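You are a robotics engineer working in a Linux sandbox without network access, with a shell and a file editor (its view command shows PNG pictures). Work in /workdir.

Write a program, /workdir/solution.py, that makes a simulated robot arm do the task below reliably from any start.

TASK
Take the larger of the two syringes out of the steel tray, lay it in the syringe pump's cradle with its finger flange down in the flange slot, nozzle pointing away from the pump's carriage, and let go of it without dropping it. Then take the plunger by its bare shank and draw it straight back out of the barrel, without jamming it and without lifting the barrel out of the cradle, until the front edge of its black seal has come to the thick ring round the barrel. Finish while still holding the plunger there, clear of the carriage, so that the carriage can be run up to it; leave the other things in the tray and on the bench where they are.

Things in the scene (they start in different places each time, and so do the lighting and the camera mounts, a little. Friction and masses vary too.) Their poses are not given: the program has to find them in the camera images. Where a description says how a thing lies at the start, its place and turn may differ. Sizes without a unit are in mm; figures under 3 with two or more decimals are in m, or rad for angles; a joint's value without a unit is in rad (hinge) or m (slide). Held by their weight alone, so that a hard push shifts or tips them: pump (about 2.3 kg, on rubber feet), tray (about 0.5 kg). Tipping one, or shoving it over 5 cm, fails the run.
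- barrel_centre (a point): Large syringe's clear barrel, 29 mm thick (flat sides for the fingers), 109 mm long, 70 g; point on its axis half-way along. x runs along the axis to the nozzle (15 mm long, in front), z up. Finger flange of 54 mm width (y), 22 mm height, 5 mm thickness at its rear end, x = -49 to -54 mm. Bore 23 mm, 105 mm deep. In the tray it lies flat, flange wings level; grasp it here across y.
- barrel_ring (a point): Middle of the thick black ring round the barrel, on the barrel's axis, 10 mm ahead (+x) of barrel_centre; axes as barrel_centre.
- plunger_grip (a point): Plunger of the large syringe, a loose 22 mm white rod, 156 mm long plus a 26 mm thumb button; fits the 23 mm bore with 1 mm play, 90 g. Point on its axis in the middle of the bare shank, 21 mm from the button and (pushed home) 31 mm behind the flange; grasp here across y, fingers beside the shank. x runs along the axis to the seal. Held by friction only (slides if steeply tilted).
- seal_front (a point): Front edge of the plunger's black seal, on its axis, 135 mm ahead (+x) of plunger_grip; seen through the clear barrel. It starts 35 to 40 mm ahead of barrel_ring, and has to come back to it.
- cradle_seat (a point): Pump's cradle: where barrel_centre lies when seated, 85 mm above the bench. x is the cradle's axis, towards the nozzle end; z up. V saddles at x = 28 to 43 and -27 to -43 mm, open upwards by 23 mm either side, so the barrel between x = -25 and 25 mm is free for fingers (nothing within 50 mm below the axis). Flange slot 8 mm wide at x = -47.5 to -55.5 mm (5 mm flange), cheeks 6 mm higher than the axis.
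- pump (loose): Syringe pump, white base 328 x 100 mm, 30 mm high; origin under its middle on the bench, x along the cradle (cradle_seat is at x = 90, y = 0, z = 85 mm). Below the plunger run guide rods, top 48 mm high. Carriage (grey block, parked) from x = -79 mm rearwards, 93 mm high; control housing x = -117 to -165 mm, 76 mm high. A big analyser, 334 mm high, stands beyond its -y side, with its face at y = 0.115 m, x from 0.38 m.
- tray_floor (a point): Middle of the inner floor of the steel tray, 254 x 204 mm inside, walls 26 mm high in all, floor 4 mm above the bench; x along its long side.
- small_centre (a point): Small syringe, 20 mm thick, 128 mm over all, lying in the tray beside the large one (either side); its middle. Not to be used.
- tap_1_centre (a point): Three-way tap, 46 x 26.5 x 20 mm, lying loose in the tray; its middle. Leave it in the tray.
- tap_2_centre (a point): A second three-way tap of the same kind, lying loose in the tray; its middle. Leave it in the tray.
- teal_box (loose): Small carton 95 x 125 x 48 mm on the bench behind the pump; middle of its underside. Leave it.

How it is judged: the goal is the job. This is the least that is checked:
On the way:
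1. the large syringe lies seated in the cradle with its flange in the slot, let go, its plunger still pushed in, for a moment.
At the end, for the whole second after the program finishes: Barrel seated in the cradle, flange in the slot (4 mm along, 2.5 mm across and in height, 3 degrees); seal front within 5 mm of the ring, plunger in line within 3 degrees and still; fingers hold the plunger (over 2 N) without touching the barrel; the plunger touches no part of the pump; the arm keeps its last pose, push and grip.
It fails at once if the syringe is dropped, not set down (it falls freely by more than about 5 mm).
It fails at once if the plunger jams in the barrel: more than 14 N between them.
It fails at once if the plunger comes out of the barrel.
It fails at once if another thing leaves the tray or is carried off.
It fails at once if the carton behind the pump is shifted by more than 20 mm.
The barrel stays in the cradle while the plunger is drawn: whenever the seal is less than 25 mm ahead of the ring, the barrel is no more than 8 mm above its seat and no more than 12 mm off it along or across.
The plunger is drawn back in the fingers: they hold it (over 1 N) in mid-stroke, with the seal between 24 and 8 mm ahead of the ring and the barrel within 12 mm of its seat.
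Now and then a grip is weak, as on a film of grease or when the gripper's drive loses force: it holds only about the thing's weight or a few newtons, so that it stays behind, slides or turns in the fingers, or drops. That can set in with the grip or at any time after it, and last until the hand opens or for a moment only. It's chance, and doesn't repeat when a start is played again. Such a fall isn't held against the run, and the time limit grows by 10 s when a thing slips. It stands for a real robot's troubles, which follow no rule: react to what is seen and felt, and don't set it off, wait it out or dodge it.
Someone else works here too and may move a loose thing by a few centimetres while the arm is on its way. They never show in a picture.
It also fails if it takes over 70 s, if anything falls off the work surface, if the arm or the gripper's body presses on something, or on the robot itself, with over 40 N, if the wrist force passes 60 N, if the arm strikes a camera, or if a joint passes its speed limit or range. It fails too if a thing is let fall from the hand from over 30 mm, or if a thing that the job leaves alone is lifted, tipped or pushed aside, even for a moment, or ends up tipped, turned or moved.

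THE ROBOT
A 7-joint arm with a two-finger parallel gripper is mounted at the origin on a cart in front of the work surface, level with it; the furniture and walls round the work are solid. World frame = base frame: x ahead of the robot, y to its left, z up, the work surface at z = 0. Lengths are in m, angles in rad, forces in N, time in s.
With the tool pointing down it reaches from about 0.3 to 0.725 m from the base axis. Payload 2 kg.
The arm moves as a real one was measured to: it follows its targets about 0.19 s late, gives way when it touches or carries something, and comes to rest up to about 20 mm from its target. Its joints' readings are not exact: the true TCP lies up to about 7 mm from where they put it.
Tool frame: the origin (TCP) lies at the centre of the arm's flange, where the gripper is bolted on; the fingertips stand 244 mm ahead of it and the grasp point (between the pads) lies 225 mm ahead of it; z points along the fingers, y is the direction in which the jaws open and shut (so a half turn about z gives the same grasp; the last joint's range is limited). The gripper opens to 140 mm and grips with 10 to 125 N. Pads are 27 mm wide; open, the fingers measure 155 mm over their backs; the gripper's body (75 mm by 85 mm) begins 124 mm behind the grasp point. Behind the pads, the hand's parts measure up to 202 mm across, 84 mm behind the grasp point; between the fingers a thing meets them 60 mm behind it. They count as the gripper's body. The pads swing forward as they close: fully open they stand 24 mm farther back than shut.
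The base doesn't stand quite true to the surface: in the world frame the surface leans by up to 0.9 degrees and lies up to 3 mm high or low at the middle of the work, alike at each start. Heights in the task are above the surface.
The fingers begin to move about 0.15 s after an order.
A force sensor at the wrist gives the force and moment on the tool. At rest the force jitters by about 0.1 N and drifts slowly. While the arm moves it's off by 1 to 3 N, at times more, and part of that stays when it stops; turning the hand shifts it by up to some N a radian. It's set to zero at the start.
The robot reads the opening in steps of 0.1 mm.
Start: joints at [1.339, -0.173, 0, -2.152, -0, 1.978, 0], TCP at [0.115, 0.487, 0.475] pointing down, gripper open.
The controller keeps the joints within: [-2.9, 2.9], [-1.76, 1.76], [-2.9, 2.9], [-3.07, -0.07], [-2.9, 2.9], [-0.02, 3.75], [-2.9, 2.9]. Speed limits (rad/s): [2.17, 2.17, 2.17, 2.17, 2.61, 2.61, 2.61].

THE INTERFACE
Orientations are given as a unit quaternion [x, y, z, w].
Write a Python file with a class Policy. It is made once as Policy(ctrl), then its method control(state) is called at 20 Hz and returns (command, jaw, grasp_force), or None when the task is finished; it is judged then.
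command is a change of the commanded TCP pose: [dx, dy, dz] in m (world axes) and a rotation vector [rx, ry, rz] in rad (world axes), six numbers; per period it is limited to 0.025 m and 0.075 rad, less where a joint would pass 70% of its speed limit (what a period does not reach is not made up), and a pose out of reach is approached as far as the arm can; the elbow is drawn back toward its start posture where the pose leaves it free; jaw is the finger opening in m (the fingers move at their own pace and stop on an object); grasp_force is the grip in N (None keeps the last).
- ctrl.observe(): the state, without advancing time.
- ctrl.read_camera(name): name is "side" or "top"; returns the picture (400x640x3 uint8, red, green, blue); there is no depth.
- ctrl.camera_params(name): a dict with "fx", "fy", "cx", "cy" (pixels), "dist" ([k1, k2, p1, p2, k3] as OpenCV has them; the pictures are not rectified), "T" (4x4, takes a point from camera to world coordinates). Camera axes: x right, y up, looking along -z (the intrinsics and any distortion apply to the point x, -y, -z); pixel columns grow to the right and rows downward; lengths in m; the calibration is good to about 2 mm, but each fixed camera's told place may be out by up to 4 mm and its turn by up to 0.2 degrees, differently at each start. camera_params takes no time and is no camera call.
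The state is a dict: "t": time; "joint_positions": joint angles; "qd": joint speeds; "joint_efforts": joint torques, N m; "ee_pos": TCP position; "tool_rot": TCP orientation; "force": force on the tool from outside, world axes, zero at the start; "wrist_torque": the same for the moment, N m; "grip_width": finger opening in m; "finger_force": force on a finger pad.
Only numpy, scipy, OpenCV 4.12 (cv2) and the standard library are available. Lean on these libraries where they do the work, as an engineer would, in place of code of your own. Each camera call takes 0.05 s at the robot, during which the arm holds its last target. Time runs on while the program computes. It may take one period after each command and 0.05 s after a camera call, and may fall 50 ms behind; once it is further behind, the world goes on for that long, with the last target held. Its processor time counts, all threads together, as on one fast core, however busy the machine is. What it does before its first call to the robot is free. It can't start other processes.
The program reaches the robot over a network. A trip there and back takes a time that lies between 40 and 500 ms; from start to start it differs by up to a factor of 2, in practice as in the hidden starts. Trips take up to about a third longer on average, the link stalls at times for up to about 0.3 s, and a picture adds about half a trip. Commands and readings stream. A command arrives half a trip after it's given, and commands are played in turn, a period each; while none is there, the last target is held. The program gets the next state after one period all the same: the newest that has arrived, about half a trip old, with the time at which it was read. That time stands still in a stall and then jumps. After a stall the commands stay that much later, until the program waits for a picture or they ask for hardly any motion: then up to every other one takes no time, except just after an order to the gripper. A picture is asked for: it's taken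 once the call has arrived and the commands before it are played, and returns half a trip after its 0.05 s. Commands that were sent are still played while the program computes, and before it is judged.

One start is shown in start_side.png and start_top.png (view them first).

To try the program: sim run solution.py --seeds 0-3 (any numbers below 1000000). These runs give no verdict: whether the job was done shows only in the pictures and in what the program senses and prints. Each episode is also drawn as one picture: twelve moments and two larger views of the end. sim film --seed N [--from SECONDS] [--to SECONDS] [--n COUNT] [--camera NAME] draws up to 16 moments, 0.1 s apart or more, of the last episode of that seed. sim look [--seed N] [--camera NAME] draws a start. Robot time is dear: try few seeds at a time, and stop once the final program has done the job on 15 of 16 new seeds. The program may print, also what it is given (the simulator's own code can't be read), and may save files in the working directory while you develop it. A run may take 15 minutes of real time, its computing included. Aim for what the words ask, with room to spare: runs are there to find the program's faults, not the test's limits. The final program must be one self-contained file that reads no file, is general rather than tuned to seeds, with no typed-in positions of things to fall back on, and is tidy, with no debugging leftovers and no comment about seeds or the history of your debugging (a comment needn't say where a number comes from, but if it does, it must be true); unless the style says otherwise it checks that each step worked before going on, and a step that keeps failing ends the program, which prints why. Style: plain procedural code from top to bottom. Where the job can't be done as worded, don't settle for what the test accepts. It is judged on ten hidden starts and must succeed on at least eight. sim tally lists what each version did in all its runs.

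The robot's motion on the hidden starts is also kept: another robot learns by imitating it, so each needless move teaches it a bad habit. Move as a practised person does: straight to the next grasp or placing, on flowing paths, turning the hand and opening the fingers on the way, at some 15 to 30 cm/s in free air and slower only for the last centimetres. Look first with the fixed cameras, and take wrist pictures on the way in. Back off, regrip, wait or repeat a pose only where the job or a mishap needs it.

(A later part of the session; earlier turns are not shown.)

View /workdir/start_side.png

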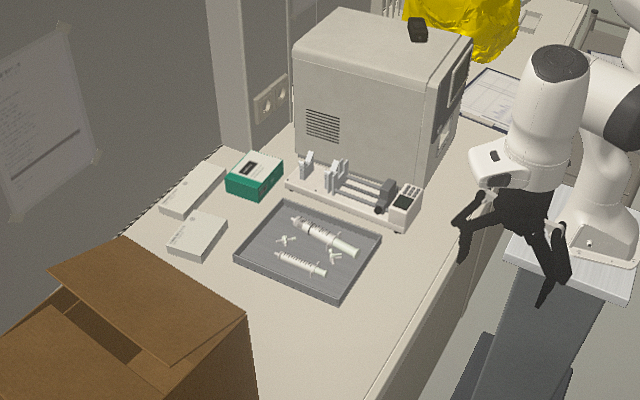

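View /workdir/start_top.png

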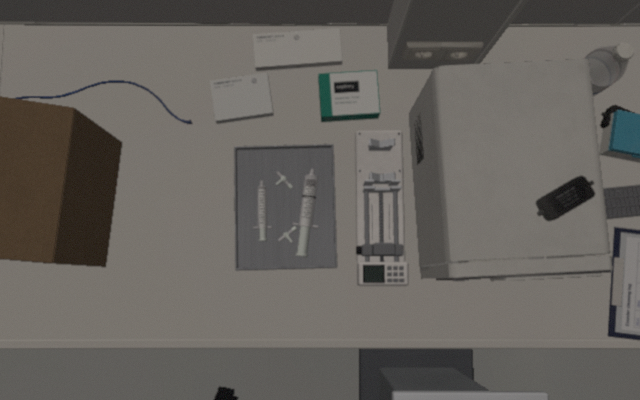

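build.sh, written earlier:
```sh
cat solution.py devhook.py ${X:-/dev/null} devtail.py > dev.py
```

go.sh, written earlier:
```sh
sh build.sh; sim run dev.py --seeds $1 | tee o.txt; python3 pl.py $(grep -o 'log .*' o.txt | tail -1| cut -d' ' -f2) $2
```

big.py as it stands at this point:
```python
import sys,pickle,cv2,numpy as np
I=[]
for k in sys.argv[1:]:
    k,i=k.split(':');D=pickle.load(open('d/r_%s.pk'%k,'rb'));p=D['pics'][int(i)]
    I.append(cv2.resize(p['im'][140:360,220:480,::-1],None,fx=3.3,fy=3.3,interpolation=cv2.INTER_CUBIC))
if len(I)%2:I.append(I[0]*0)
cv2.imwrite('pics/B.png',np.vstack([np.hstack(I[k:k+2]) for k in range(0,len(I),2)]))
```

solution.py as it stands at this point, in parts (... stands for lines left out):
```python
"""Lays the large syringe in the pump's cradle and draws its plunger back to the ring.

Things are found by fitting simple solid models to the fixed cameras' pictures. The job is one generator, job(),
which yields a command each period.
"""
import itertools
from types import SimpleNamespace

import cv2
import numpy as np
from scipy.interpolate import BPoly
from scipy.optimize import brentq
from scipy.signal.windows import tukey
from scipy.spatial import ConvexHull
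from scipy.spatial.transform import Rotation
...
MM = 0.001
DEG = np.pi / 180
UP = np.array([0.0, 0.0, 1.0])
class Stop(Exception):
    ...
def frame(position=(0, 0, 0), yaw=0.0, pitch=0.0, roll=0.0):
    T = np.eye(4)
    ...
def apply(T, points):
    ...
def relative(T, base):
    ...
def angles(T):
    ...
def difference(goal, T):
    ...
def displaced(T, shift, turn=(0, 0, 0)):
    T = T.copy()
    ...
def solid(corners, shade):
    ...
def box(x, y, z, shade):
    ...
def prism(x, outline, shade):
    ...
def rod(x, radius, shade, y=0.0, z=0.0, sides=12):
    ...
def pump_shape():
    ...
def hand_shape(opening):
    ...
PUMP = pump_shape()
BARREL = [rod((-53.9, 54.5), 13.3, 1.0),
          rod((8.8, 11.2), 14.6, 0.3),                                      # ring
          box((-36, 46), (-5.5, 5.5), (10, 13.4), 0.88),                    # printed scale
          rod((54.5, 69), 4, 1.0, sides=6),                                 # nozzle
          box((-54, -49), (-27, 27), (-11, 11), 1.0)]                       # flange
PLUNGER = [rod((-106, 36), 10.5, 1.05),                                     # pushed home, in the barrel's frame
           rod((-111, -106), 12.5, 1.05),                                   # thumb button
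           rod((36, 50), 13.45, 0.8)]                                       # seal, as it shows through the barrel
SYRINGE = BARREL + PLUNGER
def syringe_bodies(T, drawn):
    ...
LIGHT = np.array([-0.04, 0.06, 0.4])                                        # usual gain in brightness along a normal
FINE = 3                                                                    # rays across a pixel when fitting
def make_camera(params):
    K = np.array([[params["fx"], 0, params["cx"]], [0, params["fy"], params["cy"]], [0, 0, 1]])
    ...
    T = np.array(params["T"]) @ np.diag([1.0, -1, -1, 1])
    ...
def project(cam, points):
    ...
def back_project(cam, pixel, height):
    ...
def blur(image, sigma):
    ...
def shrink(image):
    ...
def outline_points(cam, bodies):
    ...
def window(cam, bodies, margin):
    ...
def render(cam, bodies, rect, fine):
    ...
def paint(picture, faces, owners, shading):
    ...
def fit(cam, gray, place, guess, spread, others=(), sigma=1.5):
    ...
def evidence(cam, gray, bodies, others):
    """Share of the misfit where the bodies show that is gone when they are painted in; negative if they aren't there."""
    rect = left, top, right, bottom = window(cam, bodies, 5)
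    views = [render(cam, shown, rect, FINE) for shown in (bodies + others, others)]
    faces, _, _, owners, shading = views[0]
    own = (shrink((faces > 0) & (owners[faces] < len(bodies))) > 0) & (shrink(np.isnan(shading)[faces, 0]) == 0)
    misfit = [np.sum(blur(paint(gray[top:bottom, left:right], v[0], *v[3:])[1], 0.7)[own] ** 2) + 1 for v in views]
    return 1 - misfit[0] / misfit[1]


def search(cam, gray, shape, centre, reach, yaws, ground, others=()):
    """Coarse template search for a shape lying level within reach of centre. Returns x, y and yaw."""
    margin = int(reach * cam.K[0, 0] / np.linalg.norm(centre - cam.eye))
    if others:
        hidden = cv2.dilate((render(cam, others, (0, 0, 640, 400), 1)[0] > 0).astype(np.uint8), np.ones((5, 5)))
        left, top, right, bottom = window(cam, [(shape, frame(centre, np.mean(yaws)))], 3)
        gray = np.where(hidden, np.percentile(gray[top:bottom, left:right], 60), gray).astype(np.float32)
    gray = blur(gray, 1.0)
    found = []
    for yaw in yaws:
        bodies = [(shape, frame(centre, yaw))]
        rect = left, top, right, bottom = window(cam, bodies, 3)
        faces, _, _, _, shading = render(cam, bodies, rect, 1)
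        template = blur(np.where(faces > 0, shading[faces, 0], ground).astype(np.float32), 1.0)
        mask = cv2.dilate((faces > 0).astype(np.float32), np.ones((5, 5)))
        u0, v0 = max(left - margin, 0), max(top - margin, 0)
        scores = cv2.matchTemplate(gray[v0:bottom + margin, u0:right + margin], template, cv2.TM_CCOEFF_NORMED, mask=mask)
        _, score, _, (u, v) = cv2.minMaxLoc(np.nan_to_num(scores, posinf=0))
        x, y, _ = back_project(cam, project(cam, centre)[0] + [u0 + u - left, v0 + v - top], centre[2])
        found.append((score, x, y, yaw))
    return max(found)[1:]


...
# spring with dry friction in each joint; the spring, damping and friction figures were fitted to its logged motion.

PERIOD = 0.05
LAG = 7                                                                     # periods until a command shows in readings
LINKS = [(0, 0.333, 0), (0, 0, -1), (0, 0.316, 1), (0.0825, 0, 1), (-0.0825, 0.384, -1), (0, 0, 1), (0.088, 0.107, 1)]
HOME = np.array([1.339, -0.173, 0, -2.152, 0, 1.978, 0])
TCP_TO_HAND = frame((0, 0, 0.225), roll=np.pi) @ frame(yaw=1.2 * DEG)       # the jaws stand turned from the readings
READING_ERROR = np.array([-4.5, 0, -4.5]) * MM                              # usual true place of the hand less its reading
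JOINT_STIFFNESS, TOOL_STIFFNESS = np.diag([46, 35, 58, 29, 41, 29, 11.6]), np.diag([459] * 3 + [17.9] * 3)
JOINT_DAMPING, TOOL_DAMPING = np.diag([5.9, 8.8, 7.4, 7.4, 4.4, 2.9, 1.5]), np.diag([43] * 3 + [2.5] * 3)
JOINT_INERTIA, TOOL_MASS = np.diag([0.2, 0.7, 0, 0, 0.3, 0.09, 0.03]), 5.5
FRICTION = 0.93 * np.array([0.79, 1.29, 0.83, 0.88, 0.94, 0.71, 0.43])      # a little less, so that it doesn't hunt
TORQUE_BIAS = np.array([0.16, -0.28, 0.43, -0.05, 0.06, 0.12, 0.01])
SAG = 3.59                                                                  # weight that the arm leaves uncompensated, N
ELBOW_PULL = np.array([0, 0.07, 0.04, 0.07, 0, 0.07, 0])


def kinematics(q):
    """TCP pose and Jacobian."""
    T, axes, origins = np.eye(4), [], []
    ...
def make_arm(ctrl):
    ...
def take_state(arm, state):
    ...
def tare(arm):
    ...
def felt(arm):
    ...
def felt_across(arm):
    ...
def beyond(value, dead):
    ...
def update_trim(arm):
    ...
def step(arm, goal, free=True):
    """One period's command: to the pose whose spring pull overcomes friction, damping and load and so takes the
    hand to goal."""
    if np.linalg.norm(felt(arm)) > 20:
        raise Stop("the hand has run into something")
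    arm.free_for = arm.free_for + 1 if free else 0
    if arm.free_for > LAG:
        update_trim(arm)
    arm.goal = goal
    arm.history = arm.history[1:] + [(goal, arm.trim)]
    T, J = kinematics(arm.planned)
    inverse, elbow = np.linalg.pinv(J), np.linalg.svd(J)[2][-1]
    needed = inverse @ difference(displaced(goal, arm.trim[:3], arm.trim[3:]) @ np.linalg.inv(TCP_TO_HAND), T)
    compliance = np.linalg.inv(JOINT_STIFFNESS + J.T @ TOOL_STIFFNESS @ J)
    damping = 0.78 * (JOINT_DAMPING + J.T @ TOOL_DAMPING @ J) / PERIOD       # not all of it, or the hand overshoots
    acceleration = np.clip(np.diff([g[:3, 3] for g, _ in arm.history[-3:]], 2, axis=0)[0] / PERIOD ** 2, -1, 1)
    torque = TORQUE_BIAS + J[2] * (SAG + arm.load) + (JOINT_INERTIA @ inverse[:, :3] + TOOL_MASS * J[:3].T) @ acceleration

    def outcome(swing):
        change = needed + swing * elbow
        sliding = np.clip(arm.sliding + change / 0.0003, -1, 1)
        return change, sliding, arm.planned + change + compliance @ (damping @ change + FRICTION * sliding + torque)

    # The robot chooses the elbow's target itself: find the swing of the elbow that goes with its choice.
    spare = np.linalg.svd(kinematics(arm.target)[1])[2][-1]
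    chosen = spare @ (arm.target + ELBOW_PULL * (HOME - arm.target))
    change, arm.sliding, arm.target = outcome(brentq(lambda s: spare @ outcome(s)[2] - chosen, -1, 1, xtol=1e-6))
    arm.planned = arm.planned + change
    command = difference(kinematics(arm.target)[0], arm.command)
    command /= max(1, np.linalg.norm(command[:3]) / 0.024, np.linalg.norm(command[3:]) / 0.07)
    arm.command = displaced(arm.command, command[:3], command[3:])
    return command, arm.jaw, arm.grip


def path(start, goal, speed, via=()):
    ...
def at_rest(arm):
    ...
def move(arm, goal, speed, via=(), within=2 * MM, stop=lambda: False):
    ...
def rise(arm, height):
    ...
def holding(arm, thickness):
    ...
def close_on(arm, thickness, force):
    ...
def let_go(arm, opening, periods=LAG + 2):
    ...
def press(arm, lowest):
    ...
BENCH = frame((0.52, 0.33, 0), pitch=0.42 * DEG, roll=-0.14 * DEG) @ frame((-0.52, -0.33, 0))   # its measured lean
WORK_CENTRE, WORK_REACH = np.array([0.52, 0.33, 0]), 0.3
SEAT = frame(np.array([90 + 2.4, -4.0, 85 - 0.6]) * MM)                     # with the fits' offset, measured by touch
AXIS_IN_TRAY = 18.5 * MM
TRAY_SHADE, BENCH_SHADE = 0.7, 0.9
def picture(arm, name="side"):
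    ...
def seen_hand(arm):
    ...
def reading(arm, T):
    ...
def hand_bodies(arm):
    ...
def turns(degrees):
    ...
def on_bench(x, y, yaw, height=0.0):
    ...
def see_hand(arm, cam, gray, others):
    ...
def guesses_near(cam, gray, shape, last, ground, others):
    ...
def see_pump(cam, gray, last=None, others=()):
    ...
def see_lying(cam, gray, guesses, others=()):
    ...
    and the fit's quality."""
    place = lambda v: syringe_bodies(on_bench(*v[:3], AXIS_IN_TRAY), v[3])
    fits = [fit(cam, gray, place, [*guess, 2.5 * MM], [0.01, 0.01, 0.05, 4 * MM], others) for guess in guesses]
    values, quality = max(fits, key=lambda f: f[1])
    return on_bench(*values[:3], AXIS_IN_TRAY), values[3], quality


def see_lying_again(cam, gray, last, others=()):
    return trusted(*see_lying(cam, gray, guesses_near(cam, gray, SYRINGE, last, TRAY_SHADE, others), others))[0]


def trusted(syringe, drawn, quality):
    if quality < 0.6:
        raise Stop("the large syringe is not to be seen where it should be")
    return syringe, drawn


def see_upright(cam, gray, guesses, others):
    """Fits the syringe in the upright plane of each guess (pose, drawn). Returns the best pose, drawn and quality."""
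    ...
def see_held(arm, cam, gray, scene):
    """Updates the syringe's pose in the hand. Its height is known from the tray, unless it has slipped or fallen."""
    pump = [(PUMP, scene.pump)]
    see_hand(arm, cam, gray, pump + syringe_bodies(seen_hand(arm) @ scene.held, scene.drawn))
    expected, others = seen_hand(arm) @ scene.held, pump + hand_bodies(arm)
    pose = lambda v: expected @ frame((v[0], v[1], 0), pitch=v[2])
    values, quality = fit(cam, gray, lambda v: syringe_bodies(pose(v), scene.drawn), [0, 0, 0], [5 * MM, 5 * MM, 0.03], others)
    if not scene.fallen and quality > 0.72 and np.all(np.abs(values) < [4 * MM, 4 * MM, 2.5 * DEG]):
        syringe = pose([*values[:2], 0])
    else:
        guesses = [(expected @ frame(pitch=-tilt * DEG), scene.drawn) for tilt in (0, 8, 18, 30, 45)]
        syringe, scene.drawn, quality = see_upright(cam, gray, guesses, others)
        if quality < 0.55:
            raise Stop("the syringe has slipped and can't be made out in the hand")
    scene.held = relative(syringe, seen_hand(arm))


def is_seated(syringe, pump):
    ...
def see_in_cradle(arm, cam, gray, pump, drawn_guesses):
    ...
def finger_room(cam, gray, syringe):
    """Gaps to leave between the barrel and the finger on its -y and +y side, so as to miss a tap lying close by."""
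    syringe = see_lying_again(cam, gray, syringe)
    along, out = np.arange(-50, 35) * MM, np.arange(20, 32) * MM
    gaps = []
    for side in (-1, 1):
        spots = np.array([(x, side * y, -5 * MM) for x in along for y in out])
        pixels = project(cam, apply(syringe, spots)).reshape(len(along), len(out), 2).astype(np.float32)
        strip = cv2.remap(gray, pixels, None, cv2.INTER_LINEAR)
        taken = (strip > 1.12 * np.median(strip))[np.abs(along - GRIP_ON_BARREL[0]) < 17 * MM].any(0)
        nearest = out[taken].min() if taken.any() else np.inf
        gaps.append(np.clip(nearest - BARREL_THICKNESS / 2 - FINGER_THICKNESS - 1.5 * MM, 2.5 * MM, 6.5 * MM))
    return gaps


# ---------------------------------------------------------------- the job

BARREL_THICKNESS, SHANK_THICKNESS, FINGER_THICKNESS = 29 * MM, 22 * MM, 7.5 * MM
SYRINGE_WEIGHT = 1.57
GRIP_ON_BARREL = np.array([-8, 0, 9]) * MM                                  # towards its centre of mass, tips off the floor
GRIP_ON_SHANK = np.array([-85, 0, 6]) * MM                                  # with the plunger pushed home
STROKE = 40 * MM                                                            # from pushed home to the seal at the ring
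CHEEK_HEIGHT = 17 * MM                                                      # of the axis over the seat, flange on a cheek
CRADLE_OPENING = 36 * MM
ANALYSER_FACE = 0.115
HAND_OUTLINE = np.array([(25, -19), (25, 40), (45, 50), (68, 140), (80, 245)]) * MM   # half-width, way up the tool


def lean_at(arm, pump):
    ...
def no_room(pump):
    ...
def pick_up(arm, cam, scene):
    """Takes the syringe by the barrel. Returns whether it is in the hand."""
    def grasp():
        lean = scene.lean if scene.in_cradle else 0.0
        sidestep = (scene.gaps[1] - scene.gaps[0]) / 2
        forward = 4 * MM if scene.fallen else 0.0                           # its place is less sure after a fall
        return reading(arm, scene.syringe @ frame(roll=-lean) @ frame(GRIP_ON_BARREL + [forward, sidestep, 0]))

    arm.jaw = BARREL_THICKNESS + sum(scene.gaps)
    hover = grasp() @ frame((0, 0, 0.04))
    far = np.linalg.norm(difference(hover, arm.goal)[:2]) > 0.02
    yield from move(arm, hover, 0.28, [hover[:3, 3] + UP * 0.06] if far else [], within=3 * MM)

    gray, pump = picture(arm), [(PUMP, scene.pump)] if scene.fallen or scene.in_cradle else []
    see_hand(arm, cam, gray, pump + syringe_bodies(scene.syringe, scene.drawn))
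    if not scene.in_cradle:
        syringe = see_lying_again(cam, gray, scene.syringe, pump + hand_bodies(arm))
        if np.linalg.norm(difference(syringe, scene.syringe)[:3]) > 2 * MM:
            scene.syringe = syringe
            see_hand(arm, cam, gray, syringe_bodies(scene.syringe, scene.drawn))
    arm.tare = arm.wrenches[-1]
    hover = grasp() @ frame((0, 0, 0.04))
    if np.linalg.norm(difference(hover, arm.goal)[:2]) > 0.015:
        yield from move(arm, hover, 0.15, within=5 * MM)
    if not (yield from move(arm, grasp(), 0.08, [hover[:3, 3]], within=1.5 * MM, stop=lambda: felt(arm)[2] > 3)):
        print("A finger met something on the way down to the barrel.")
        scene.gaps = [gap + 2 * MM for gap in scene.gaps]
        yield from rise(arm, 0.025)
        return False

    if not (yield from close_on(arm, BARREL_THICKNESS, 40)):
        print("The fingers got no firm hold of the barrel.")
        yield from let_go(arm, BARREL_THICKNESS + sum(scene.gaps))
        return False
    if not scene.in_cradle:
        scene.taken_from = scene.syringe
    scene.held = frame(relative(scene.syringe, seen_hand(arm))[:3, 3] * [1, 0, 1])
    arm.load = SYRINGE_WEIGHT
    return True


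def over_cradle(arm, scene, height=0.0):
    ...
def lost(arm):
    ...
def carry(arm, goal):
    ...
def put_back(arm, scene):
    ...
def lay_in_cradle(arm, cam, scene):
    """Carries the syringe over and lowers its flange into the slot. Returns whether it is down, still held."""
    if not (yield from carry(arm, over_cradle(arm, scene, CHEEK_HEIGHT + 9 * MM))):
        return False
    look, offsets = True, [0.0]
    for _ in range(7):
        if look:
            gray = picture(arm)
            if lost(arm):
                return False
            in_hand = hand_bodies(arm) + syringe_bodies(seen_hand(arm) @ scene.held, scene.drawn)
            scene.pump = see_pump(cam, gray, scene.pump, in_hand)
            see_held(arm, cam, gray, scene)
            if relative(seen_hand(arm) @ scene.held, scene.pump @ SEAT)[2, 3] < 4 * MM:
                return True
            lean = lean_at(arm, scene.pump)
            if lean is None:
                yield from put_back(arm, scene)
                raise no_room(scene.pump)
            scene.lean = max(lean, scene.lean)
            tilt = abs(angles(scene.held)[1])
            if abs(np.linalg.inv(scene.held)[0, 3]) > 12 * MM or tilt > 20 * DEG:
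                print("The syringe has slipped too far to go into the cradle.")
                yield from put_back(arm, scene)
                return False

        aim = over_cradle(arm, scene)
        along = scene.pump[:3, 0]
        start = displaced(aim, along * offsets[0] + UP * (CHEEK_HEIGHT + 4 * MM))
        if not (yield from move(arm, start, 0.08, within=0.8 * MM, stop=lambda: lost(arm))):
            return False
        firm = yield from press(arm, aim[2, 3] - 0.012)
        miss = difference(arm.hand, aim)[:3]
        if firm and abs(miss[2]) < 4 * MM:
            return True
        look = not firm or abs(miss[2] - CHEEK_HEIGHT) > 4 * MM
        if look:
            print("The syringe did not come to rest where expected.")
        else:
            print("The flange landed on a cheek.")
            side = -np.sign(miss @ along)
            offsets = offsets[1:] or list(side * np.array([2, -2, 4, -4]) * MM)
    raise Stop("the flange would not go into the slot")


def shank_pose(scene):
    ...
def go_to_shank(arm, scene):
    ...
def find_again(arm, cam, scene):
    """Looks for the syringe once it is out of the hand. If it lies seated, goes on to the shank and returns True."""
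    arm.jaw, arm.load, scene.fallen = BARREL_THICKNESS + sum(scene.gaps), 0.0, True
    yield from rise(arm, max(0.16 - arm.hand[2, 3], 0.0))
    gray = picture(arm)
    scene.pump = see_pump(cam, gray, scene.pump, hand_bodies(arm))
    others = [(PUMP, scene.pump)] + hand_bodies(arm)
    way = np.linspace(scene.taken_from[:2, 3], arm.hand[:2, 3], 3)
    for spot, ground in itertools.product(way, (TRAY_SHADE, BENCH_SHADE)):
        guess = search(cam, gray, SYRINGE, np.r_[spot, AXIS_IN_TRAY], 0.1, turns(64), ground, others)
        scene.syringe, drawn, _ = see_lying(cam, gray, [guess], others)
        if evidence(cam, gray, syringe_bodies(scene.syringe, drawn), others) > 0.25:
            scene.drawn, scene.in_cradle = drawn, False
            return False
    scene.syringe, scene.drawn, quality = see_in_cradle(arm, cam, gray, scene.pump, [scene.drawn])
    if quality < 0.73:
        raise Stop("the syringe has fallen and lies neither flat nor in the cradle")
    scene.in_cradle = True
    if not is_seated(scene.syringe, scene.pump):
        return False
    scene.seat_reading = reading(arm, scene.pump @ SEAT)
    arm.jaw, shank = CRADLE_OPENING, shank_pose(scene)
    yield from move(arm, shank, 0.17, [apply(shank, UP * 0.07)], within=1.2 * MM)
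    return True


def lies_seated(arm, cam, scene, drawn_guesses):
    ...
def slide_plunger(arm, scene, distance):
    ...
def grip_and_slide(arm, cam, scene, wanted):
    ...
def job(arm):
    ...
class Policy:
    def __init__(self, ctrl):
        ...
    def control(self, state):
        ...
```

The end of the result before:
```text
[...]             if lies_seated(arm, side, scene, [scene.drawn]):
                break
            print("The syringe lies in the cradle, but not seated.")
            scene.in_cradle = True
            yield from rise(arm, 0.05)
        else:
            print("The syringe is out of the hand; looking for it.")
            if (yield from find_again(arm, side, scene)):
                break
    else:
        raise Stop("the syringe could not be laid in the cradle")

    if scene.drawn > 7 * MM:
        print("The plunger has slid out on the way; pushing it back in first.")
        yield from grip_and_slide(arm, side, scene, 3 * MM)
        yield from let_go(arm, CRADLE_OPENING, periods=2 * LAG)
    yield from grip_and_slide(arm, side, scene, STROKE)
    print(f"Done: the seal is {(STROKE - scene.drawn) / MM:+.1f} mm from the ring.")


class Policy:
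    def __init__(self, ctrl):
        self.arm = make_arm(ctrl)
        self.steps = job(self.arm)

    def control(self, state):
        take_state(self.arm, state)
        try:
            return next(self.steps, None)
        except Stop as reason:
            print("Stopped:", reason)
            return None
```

```bash
cd /workdir && python3 - <<'E'
s=open('solution.py').read()
def rep(a,b):
    global s
    assert s.count(a)==1,a
    s=s.replace(a,b)
rep('"""Share of the misfit where the bodies show that is gone when they are painted in; negative if they aren\'t there."""','"""Share of the misfit that is gone when the bodies are painted in; about zero or less if they aren\'t there."""')
rep('''        scores = cv2.matchTemplate(gray[v0:bottom + margin, u0:right + margin], template, cv2.TM_CCOEFF_NORMED, mask=mask)
''','''        region = gray[v0:bottom + margin, u0:right + margin]
        scores = cv2.matchTemplate(region, template, cv2.TM_CCOEFF_NORMED, mask=mask)
''')
rep("# usual true place of the hand less its reading","# usual true place less the reading")
rep("# weight that the arm leaves uncompensated, N","# weight left uncompensated, N")
rep('''    torque = TORQUE_BIAS + J[2] * (SAG + arm.load) + (JOINT_INERTIA @ inverse[:, :3] + TOOL_MASS * J[:3].T) @ acceleration
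''','''    inertia = JOINT_INERTIA @ inverse[:, :3] + TOOL_MASS * J[:3].T
    torque = TORQUE_BIAS + J[2] * (SAG + arm.load) + inertia @ acceleration
''')
rep("scene.drawn), [0, 0, 0], [5 * MM, 5 * MM, 0.03], others)","scene.drawn), [0, 0, 0],\n                          [5 * MM, 5 * MM, 0.03], others)")
rep("# towards its centre of mass, tips off the floor","# towards its centre of mass, tips clear")
rep("# of the axis over the seat, flange on a cheek","# axis over the seat, flange on a cheek")
rep('''def see_lying_again(cam, gray, last, others=()):
    return trusted(*see_lying(cam, gray, guesses_near(cam, gray, SYRINGE, last, TRAY_SHADE, others), others))[0]


def trusted(syringe, drawn, quality):
''','''def see_lying_again(cam, gray, last, others=()):
    return see_lying(cam, gray, guesses_near(cam, gray, SYRINGE, last, TRAY_SHADE, others), others)


def trusted(syringe, drawn, quality):
    """Passes on a fit of the syringe, if it is a good one."""
''')
rep("syringe = see_lying_again(cam, gray, syringe)","syringe = see_lying_again(cam, gray, syringe)[0]")
rep("syringe = see_lying_again(cam, gray, scene.syringe, pump + hand_bodies(arm))","syringe, _ = trusted(*see_lying_again(cam, gray, scene.syringe, pump + hand_bodies(arm)))")
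rep('''    gray, pump = picture(arm), [(PUMP, scene.pump)] if scene.fallen or scene.in_cradle else []
''','''    gray = picture(arm)
    pump = [(PUMP, scene.pump)] if scene.fallen or scene.in_cradle else []
''')
rep('''which yields a command each period.
''','''which yields a command each period. The analyser is treated as solid: the hand leans away from it, and where even
that leaves no room at the cradle, the program stops and says so.
''')
open('solution.py','w').write(s)
E
awk 'length>120{print FNR": "$0}' solution.py
cat > t17.py <<'E'
from solution import *
import pickle,glob,os
for f in sorted(glob.glob('d/r_*.pk'),key=os.path.getmtime):
    D=pickle.load(open(f,'rb'));cam=make_camera(D['par']['side']);P=[p for p in D['pics'] if p['name']=='side'];G=lambda p:p['im'].mean(2,dtype=np.float32)
    if len(P)<3: continue
    s0=see_lying(cam,G(P[0]),[search(cam,G(P[0]),SYRINGE,WORK_CENTRE+UP*AXIS_IN_TRAY,WORK_REACH,turns(36),TRAY_SHADE)])[0];o=[]
    for k in range(6):
        a=make_arm(None);take_state(a,P[1]['st']);w=displaced(s0,[.035*np.cos(k),.035*np.sin(k),0],[0,0,.1*(-1)**k])
        see_hand(a,cam,G(P[1]),syringe_bodies(w,.002));s,d,q=see_lying_again(cam,G(P[1]),w,hand_bodies(a));o.append('%.1f/%.2f'%(np.linalg.norm(difference(s,s0)[:3])*1e3,q))
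    print(f,*o)
E
python3 t17.py
```

```text
d/r_0.39458.pk 0.0/0.88 0.0/0.87 0.1/0.87 0.4/0.89 0.1/0.86 0.2/0.86
d/r_0.38994.pk 0.4/0.83 0.6/0.82 0.7/0.78 1.1/0.78 0.6/0.80 0.5/0.82
d/r_0.39803.pk 0.6/0.89 0.5/0.90 0.6/0.89 0.5/0.91 0.5/0.90 0.3/0.89
d/r_0.39939.pk 0.2/0.90 0.3/0.89 0.2/0.90 0.2/0.89 0.2/0.88 0.2/0.88
d/r_0.38792.pk 0.2/0.91 0.5/0.91 0.5/0.91 0.3/0.91 0.5/0.90 0.6/0.91
d/r_0.38746.pk 0.1/0.92 0.2/0.91 0.1/0.91 0.2/0.91 0.1/0.92 0.1/0.92
d/r_0.41612.pk 1.0/0.89 2.0/0.88 1.7/0.89 0.9/0.87 1.0/0.88 0.8/0.88
d/r_0.38907.pk 0.1/0.92 0.2/0.91 0.2/0.92 0.2/0.92 0.4/0.93 0.4/0.93
d/r_0.40008.pk 0.5/0.91 0.5/0.90 0.4/0.90 0.1/0.91 0.1/0.92 0.6/0.90
d/r_0.42130.pk 2.1/0.89 2.1/0.89 2.2/0.89 2.1/0.89 1.7/0.89 2.1/0.89
```

```bash
cd /workdir && sim run solution.py --seeds 300-307
```

```text
seed 300: ran (16.13 s, 1.31 s of it while the program computed)
  peaks (forces smoothed over 0.04 s; joint_speed as a share of its limit): {'wrist_N': 3.13, 'joint_speed': 0.31}; upsets: ['pump was moved 15 mm at 6.4 s']
  printed:
    Done: the seal is -1.1 mm from the ring.
seed 301: ran (17.08 s, 1.48 s of it while the program computed)
  peaks (forces smoothed over 0.04 s; joint_speed as a share of its limit): {'wrist_N': 2.96, 'joint_speed': 0.29}; upsets: ['pump was moved 23 mm at 6.4 s']
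  printed:
    Done: the seal is -1.4 mm from the ring.
seed 302: ran (2.15 s, 0.66 s of it while the program computed)
  peaks (forces smoothed over 0.04 s; joint_speed as a share of its limit): {'wrist_N': 0.04, 'joint_speed': 0.0}
  printed:
    Stopped: the pump is not to be seen, or too much of it is hidden
seed 303: ran (16.46 s, 1.17 s of it while the program computed)
  peaks (forces smoothed over 0.04 s; joint_speed as a share of its limit): {'wrist_N': 3.03, 'joint_speed': 0.27}
  printed:
    Done: the seal is -0.6 mm from the ring.
seed 304: ran (10.49 s, 1.33 s of it while the program computed)
  peaks (forces smoothed over 0.04 s; joint_speed as a share of its limit): {'wrist_N': 7.02, 'joint_speed': 0.24}
  printed:
    Stopped: the syringe has slipped and can't be made out in the hand
seed 305: ran (2.23 s, 0.64 s of it while the program computed)
  peaks (forces smoothed over 0.04 s; joint_speed as a share of its limit): {'wrist_N': 0.04, 'joint_speed': 0.0}
  printed:
    Stopped: the pump is not to be seen, or too much of it is hidden
seed 306: ran (17.63 s, 1.39 s of it while the program computed)
  peaks (forces smoothed over 0.04 s; joint_speed as a share of its limit): {'wrist_N': 2.86, 'joint_speed': 0.26}; upsets: ['pump was moved 31 mm at 2.7 s']
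  printed:
    Done: the seal is +0.2 mm from the ring.
seed 307: ran (2.17 s, 0.65 s of it while the program computed)
  peaks (forces smoothed over 0.04 s; joint_speed as a share of its limit): {'wrist_N': 0.04, 'joint_speed': 0.0}
  printed:
    Stopped: the pump is not to be seen, or too much of it is hidden
seed 300 drawn, picture: /workdir/pics/film_49_300.png
seed 301 drawn, picture: /workdir/pics/film_49_301.png
seed 303 drawn, picture: /workdir/pics/film_49_303.png
seed 304 drawn, picture: /workdir/pics/film_49_304.png
seed 306 drawn, picture: /workdir/pics/film_49_306.png
8 run
```

```bash
cd /workdir && for s in 302 305 307; do sim look --seed $s; done; sim film --seed 304 --from 4.5 --to 10.4 --n 16
```

View /workdir/pics/film_49_304.png

```text
picture: /workdir/pics/look_113.png
picture: /workdir/pics/look_114.png
picture: /workdir/pics/look_115.png
picture: /workdir/pics/part_2_304.png
```

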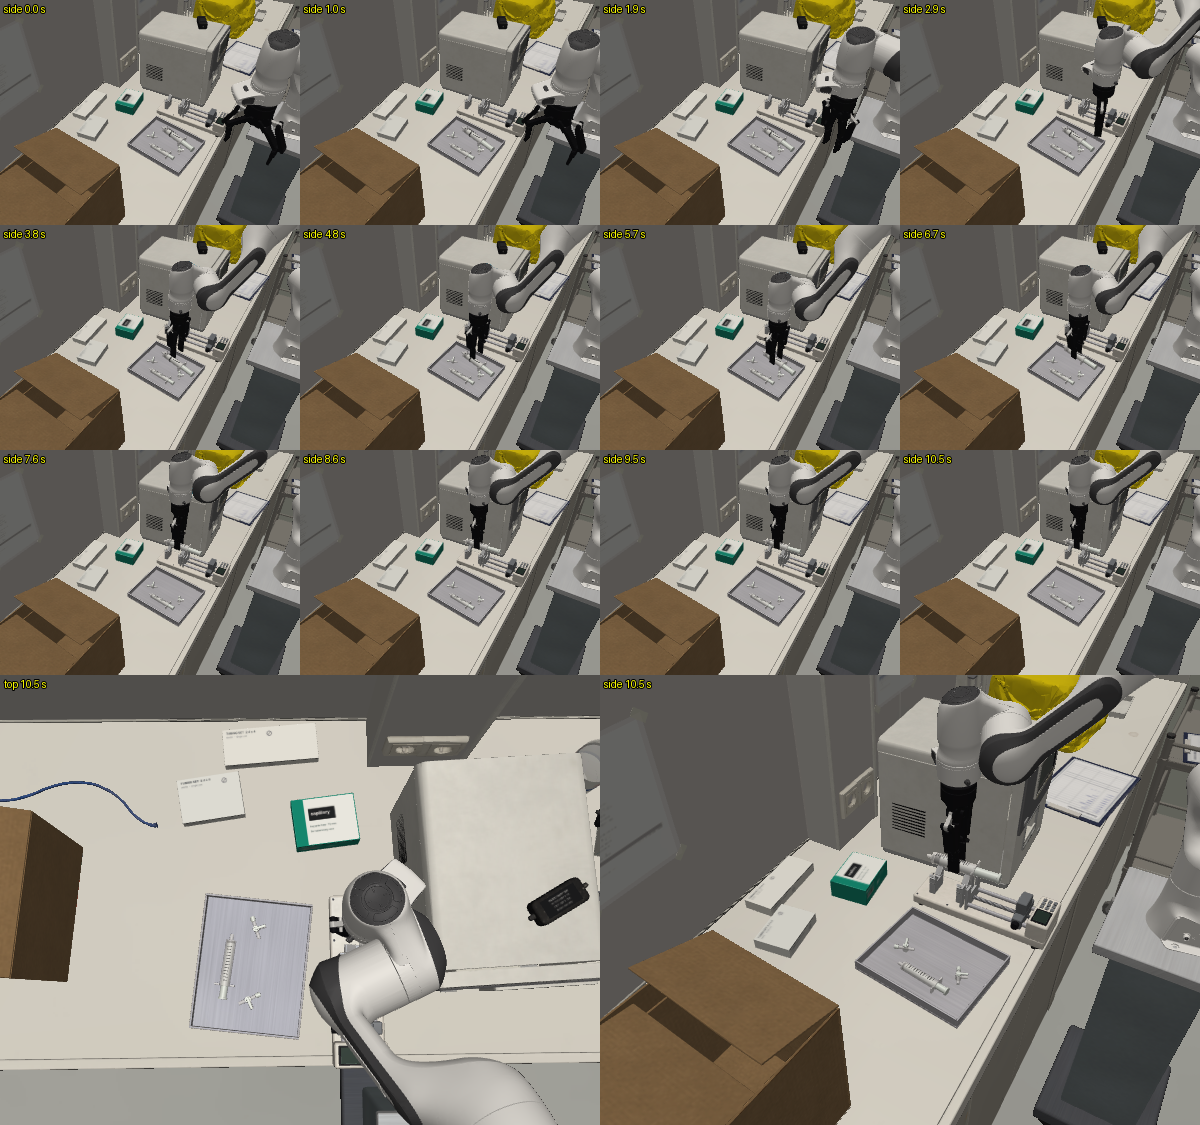

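```bash
cd /workdir && python3 -c "
import cv2,numpy as np
I=[cv2.imread('pics/look_%d.png'%k) for k in (113,114,115)];print(I[0].shape);cv2.imwrite('pics/B.png',np.vstack(I))"; sed -i 's/^VERB = 0/VERB = 1/' devhook.py; sh go.sh 304 3
```

View /workdir/pics/B.png

View /workdir/pics/I.png

```text
(400, 640, 3)
seed 304: ran (11.06 s, 1.88 s of it while the program computed)
  peaks (forces smoothed over 0.04 s; joint_speed as a share of its limit): {'wrist_N': 6.71, 'joint_speed': 0.25}
  printed:
        pump 406.3 187.0 0.8 q0.79
        syr 429.7 334.8 -17.2 3.4 q0.84
        syr 426.7 348.8 -17.1 1.3 q0.74
        syr 426.7 348.6 -16.9 1.4 q0.75
        hand -3.5 -12.8 q0.57
        syr 429.9 335.2 -17.1 3.6 q0.69
    5.9-6.5 close_on True
    1.2-6.5 pick_up True
        pump 406.2 187.0 0.7 q0.90
        hand 4.2 -28.2 q0.50
        syr -1.5 -4.4 0.9 q0.45
        syr 3.2 3.6 1.4 13.1 q0.44
        syr 11.6 -4.3 6.6 5.2 q0.35
        syr 0.7 -15.5 8.1 -19.5 q0.27
        syr 2.4 6.8 -10.4 -3.2 q0.25
        syr 5.8 5.8 3.8 -15.4 q0.38
    Stopped: the syringe has slipped and can't be made out in the hand
    p79 s84 s74 s75 h57 s69 p90 h50 s45 s44 s35 s27 s25 s38 log 0.38946
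seed 304 drawn, picture: /workdir/pics/film_50_304.png
1 run
```

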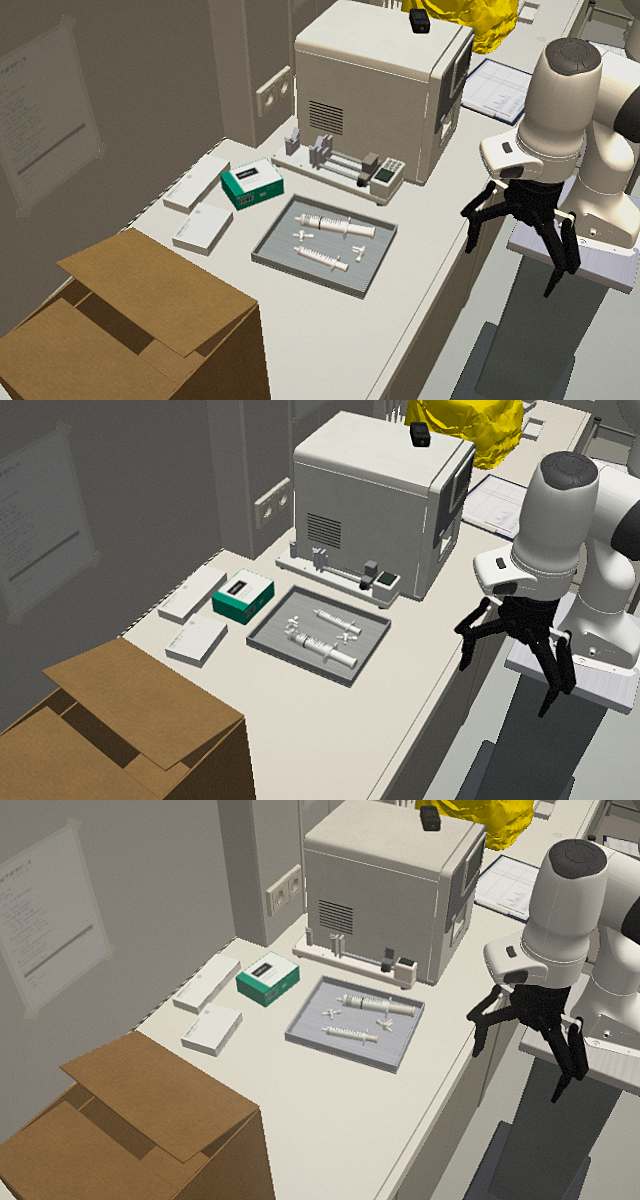

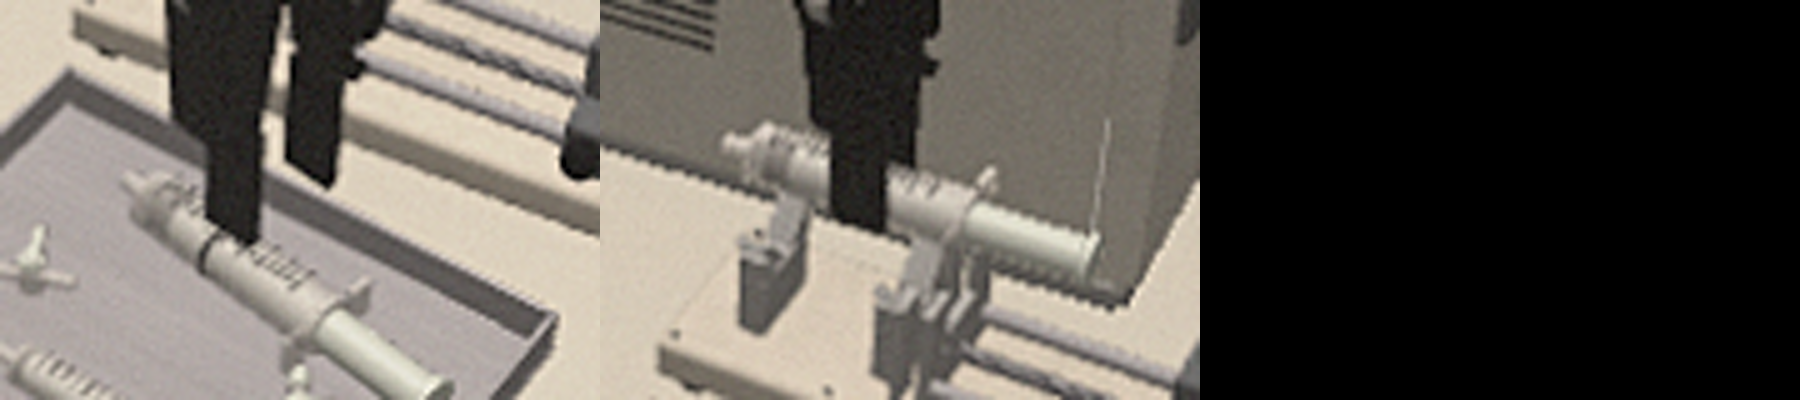

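```bash
cd /workdir && cp d/r_0.38946.pk d/s304.pk; sh build.sh; sim run dev.py --seeds 302,305,307; head -c 1500 t12.py; echo; head -c 1500 t11.py; ls pics/look_* | wc -l; head -3 looks.txt looks2.txt l2.txt
```

```text
seed 302: ran (2.1 s, 0.59 s of it while the program computed)
  peaks (forces smoothed over 0.04 s; joint_speed as a share of its limit): {'wrist_N': 0.04, 'joint_speed': 0.0}
  printed:
        pump 284.3 522.1 -20.6 q0.29
    Stopped: the pump is not to be seen, or too much of it is hidden
    p29 log 0.40735
seed 305: ran (1.97 s, 0.39 s of it while the program computed)
  peaks (forces smoothed over 0.04 s; joint_speed as a share of its limit): {'wrist_N': 0.04, 'joint_speed': 0.0}
  printed:
        pump 280.8 464.7 -24.6 q0.41
    Stopped: the pump is not to be seen, or too much of it is hidden
    p41 log 0.39612
seed 307: ran (2.11 s, 0.59 s of it while the program computed)
  peaks (forces smoothed over 0.04 s; joint_speed as a share of its limit): {'wrist_N': 0.04, 'joint_speed': 0.0}
  printed:
        pump 274.5 448.2 -25.4 q0.25
    Stopped: the pump is not to be seen, or too much of it is hidden
    p25 log 0.41993
3 run
from job import *
from model import dbg,stack
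import pickle,glob,vis,job
job.print=lambda *a:0
I=[];k=14
def circ(x,r): a=np.linspace(0,2*np.pi,40);return np.c_[a*0+x,r*np.cos(a),r*np.sin(a)]*MM
def draw(cam,im,T,sl,c):
    u=project(cam,apply(T,[-.02,0,0]))[0].astype(int)-[50,28];o=cv2.resize(im[u[1]:u[1]+56,u[0]:u[0]+100,::-1],None,fx=k*.65,fy=k*.65,interpolation=cv2.INTER_CUBIC)
    for P in[circ(10,14.5),circ(54.5,14.5),circ(69.5,3.5),circ(-111+sl,13),np.array([(-54,27,11),(-54,-27,11),(-54,-27,-11),(-54,27,-11),(-54,27,11),(-49,27,11),(-49,-27,11)])*MM]:
        cv2.polylines(o,[(((project(cam,apply(T,P))-u+.5)*k*.65-.5)*8).astype(np.int32)],False,(0,0,255),1,cv2.LINE_AA,3)
    return o
for key in('0.40314','0.42101','0.42011'):
    D=pickle.load(open('d/r_%s.pk'%key,'rb'));cam=make_camera(D['par']['side']);p=D['pics'][-2]
    pump=see_pump(cam,D['pics'][3]['im'].mean(2,dtype=np.float32));seat=on_bench(*pump)@SEAT
    l=see_lying(cam,D['pics'][0]['im'].mean(2,dtype=np.float32))
    I.append(np.hstack([draw(cam,D['pics'][0]['im'],on_bench(*l[:3],LYING),l[3]*1e3,0),draw(cam,p['im'],seat,-2,0)]))
cv2.imwrite('pics/T.png',np.vstack(I))

from job import *
from model import dbg,stack
import pickle,glob,vis,job
job.print=lambda *a:0
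np.set_printoptions(precision=2,suppress=True,linewidth=200)
I=[]
for f in sorted(glob.glob('d/r_*.pk')):
    D=pickle.load(open(f,'rb'));cam=make_camera(D['par']['side']);g=D['pics'][0]['im'].mean(2,dtype=np.float32)
    pump=see_pump(cam,g);T=on_bench(*pump)@SEAT;Si=np.linalg.inv(SEAT)
    if pump[1]<.15: continue
    C=PUMP[10:];rest=PUMP[:10]
    v,q=fit(cam,g,lambda v:[(C,T@frame([v[0],v[1],0])@Si)],[0,0],[.005,.005],[(rest,T@Si)]);I.append(dbg(9))
    w,q2=fit(cam,g,lambda v:[(PUMP,T@frame([v[0],v[1],0],*v[2:])@Si)],[0]*5,[.005,.005,.02,.02,.02])
    print(f,pump,v*1e3,'%.2f'%q,w*[1e3,1e3,57.3,57.3,57.3],'%.2f'%q2)
cv2.imwrite('pics/T.png',stack(I[1:4]))
114
==> looks.txt <==
/workdir/pics/look_3.png
/workdir/pics/look_4.png
/workdir/pics/look_5.png

==> looks2.txt <==
100 /workdir/pics/look_33.png
101 /workdir/pics/look_34.png
102 /workdir/pics/look_35.png

==> l2.txt <==
/workdir/pics/look_27.png
/workdir/pics/look_28.png
/workdir/pics/look_29.png
```

```bash
cd /workdir && cat > t18.py <<'E'
from solution import *
import pickle,glob,os,time
from multiprocessing import Pool
D=pickle.load(open('d/r_0.40735.pk','rb'));cam=make_camera(D['par']['side'])
def srch(cam, gray, shape, centre, reach, yaws, ground, rim):
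    margin = int(reach * cam.K[0, 0] / np.linalg.norm(centre - cam.eye));gray = blur(gray, 1.0);found=[]
    for yaw in yaws:
        bodies = [(shape, frame(centre, yaw))]
        rect = left, top, right, bottom = window(cam, bodies, 3)
        faces, _, _, _, shading = render(cam, bodies, rect, 1)
        template = blur(np.where(faces > 0, shading[faces, 0], ground).astype(np.float32), 1.0)
        mask = cv2.dilate((faces > 0).astype(np.float32), np.ones((rim,rim)))
        u0, v0 = max(left - margin, 0), max(top - margin, 0)
        scores = cv2.matchTemplate(gray[v0:bottom + margin, u0:right + margin], template, cv2.TM_CCOEFF_NORMED, mask=mask)
        _, score, _, (u, v) = cv2.minMaxLoc(np.nan_to_num(scores, posinf=0))
        x, y, _ = back_project(cam, project(cam, centre)[0] + [u0 + u - left, v0 + v - top], centre[2])
        found.append((score, x, y, yaw))
    return max(found)
def one(f):
    im=cv2.imread(f)
    if im is None or im.shape!=(400,640,3) or im[300:,:100].mean((0,1))[2]<im[300:,:100].mean((0,1))[0]*1.3: return None
    g=im.mean(2,dtype=np.float32);o=[]
    for C,r,rim in (([WORK_CENTRE],.3,5),([WORK_CENTRE],.3,1),([np.array([x,y,0]) for x in(.42,.62) for y in (.2,.42)],.13,1),([np.array([x,y,0]) for x in(.42,.62) for y in (.2,.42)],.13,5)):
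        t=time.time();s=max(srch(cam,g,PUMP,c,r,turns(24),.9,rim) for c in C);t=time.time()-t
        v,q=fit(cam,g,lambda v:[(PUMP,on_bench(*v))],s[1:],[.01,.01,.05]);o.append((s[0],q,*v,t))
    return f,o
if __name__=='__main__':
    R=[r for r in Pool(os.cpu_count()).map(one,sorted(glob.glob('pics/look_*.png'))) if r]
    A=np.array([r[1] for r in R]);print(len(R),A[:,:,5].mean(0),(A[:,:,1]>.5).sum(0))
    for f,o in R:
        o=np.array(o)
        if o[:,1].min()<.6 or np.ptp(o[:,2:4],axis=0).max()>.004: print(f,*['| %.2f q%.2f %.3f %.3f'%tuple(x[:4]) for x in o])
E
python3 t18.py
```

```bash
cd /workdir && cat > t19.py <<'E'
from solution import *
import pickle,glob,os
for f in ['d/s304.pk']+sorted(glob.glob('d/r_*.pk'),key=os.path.getmtime):
    D=pickle.load(open(f,'rb'));cam=make_camera(D['par']['side']);top=make_camera(D['par']['top']);P=[p for p in D['pics'] if p['name']=='side'];G=lambda p:p['im'].mean(2,dtype=np.float32)
    if len(P)<3: continue
    s0,d,_=see_lying(cam,G(P[0]),[search(cam,G(P[0]),SYRINGE,WORK_CENTRE+UP*AXIS_IN_TRAY,WORK_REACH,turns(36),TRAY_SHADE)])
    st,_,qt=see_lying_again(top,G(D['pics'][1]),s0);dd=(s0-st)[:2,3]*1e3
    a=make_arm(None);take_state(a,P[1]['st']);shape=hand_shape(a.state['grip_width']);o=[]
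    for g in ([0,0],dd*MM,dd*MM+[0,.008],dd*MM-[0,.008]):
        v,q=fit(cam,G(P[1]),lambda v:[(shape,displaced(a.hand,[*v,a.shift[2]]))],a.shift[:2]+g,[.01,.01],syringe_bodies(s0,d),sigma=3);o.append('%s %.2f'%(((v-READING_ERROR[:2])*1e3).round(1),q))
    print(f,'side-top',dd.round(1),'%.2f'%qt,*o,sep=' | ')
E
python3 t19.py
```

```text
6 [0.25568521 0.30204837 0.55118056 0.51593908] [0 0 6 6]
pics/look_113.png | 0.48 q0.28 0.284 0.522 | 0.53 q0.28 0.284 0.522 | 0.88 q0.89 0.603 0.159 | 0.81 q0.89 0.603 0.159
pics/look_114.png | 0.47 q0.39 0.279 0.531 | 0.51 q0.36 0.280 0.503 | 0.67 q0.56 0.592 0.164 | 0.62 q0.56 0.592 0.164
pics/look_115.png | 0.46 q0.20 0.256 0.439 | 0.52 q0.20 0.256 0.439 | 0.59 q0.51 0.580 0.089 | 0.53 q0.51 0.580 0.089
pics/look_28.png | 0.46 q0.33 0.274 0.531 | 0.51 q0.38 0.299 0.232 | 0.65 q0.56 0.603 0.136 | 0.60 q0.56 0.603 0.136
pics/look_30.png | 0.52 q0.27 0.278 0.360 | 0.55 q0.27 0.278 0.360 | 0.73 q0.77 0.608 0.171 | 0.73 q0.77 0.608 0.171
pics/look_32.png | 0.46 q0.44 0.285 0.509 | 0.49 q0.44 0.285 0.501 | 0.65 q0.62 0.599 0.104 | 0.59 q0.62 0.599 0.104
```

```text
d/s304.pk | side-top | [  2.9 -13.8] | 0.75 | [  1.  -12.8] 0.57 | [  1.  -12.7] 0.57 | [  1.  -12.8] 0.57 | [  1.  -12.9] 0.58
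d/r_0.39458.pk | side-top | [ 1.1 -0.4] | 0.77 | [-0.3 -6.6] 0.94 | [-0.2 -6.6] 0.94 | [-0.3 -6.6] 0.94 | [ 0.5 -7.6] 0.93
d/r_0.38994.pk | side-top | [-4.4  4.4] | 0.81 | [-1.5  4.4] 0.94 | [-1.8  4.9] 0.91 | [-1.8  4.9] 0.91 | [-1.6  4.5] 0.94
d/r_0.39803.pk | side-top | [-2.   0.3] | 0.83 | [-3.7  2.1] 0.95 | [-3.6  1.9] 0.94 | [-3.7  2.1] 0.95 | [-3.6  2. ] 0.95
d/r_0.39939.pk | side-top | [-4.3 -0.1] | 0.81 | [-3.6  1.8] 0.92 | [-3.5  1.7] 0.95 | [-4.1  2.7] 0.91 | [-3.4  1.6] 0.91
d/r_0.38792.pk | side-top | [ 1.3 -1.3] | 0.80 | [-0.7 -3.7] 0.95 | [-0.7 -3.7] 0.95 | [-0.7 -3.7] 0.95 | [-0.1 -5. ] 0.92
d/r_0.38746.pk | side-top | [2.4 0.9] | 0.80 | [0.9 0.5] 0.89 | [1.  0.4] 0.88 | [0.9 0.6] 0.88 | [1.1 0.3] 0.88
d/r_0.41612.pk | side-top | [-1.9  5.1] | 0.85 | [-1.5  0.5] 0.91 | [-2.   1.2] 0.90 | [-2.1  1.3] 0.89 | [-1.5  0. ] 0.89
d/r_0.38907.pk | side-top | [-0.1 -8.7] | 0.82 | [-2.  -6.2] 0.94 | [-1.6 -6.8] 0.95 | [-2.  -6.2] 0.95 | [-1.6 -6.8] 0.95
d/r_0.40008.pk | side-top | [ -1. -13.] | 0.83 | [  2.  -11.5] 0.89 | [  2.  -11.6] 0.90 | [  1.9 -11.5] 0.89 | [  2.  -11.7] 0.90
d/r_0.42130.pk | side-top | [-1.2 -0.3] | 0.81 | [-0.1 -0.7] 0.97 | [-0.1 -0.7] 0.97 | [-0.1 -0.7] 0.97 | [ 0.  -0.8] 0.97
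d/r_0.38946.pk | side-top | [  2.9 -13.8] | 0.75 | [  1.  -12.8] 0.57 | [  1.  -12.7] 0.57 | [  1.  -12.8] 0.57 | [  1.  -12.9] 0.58
```

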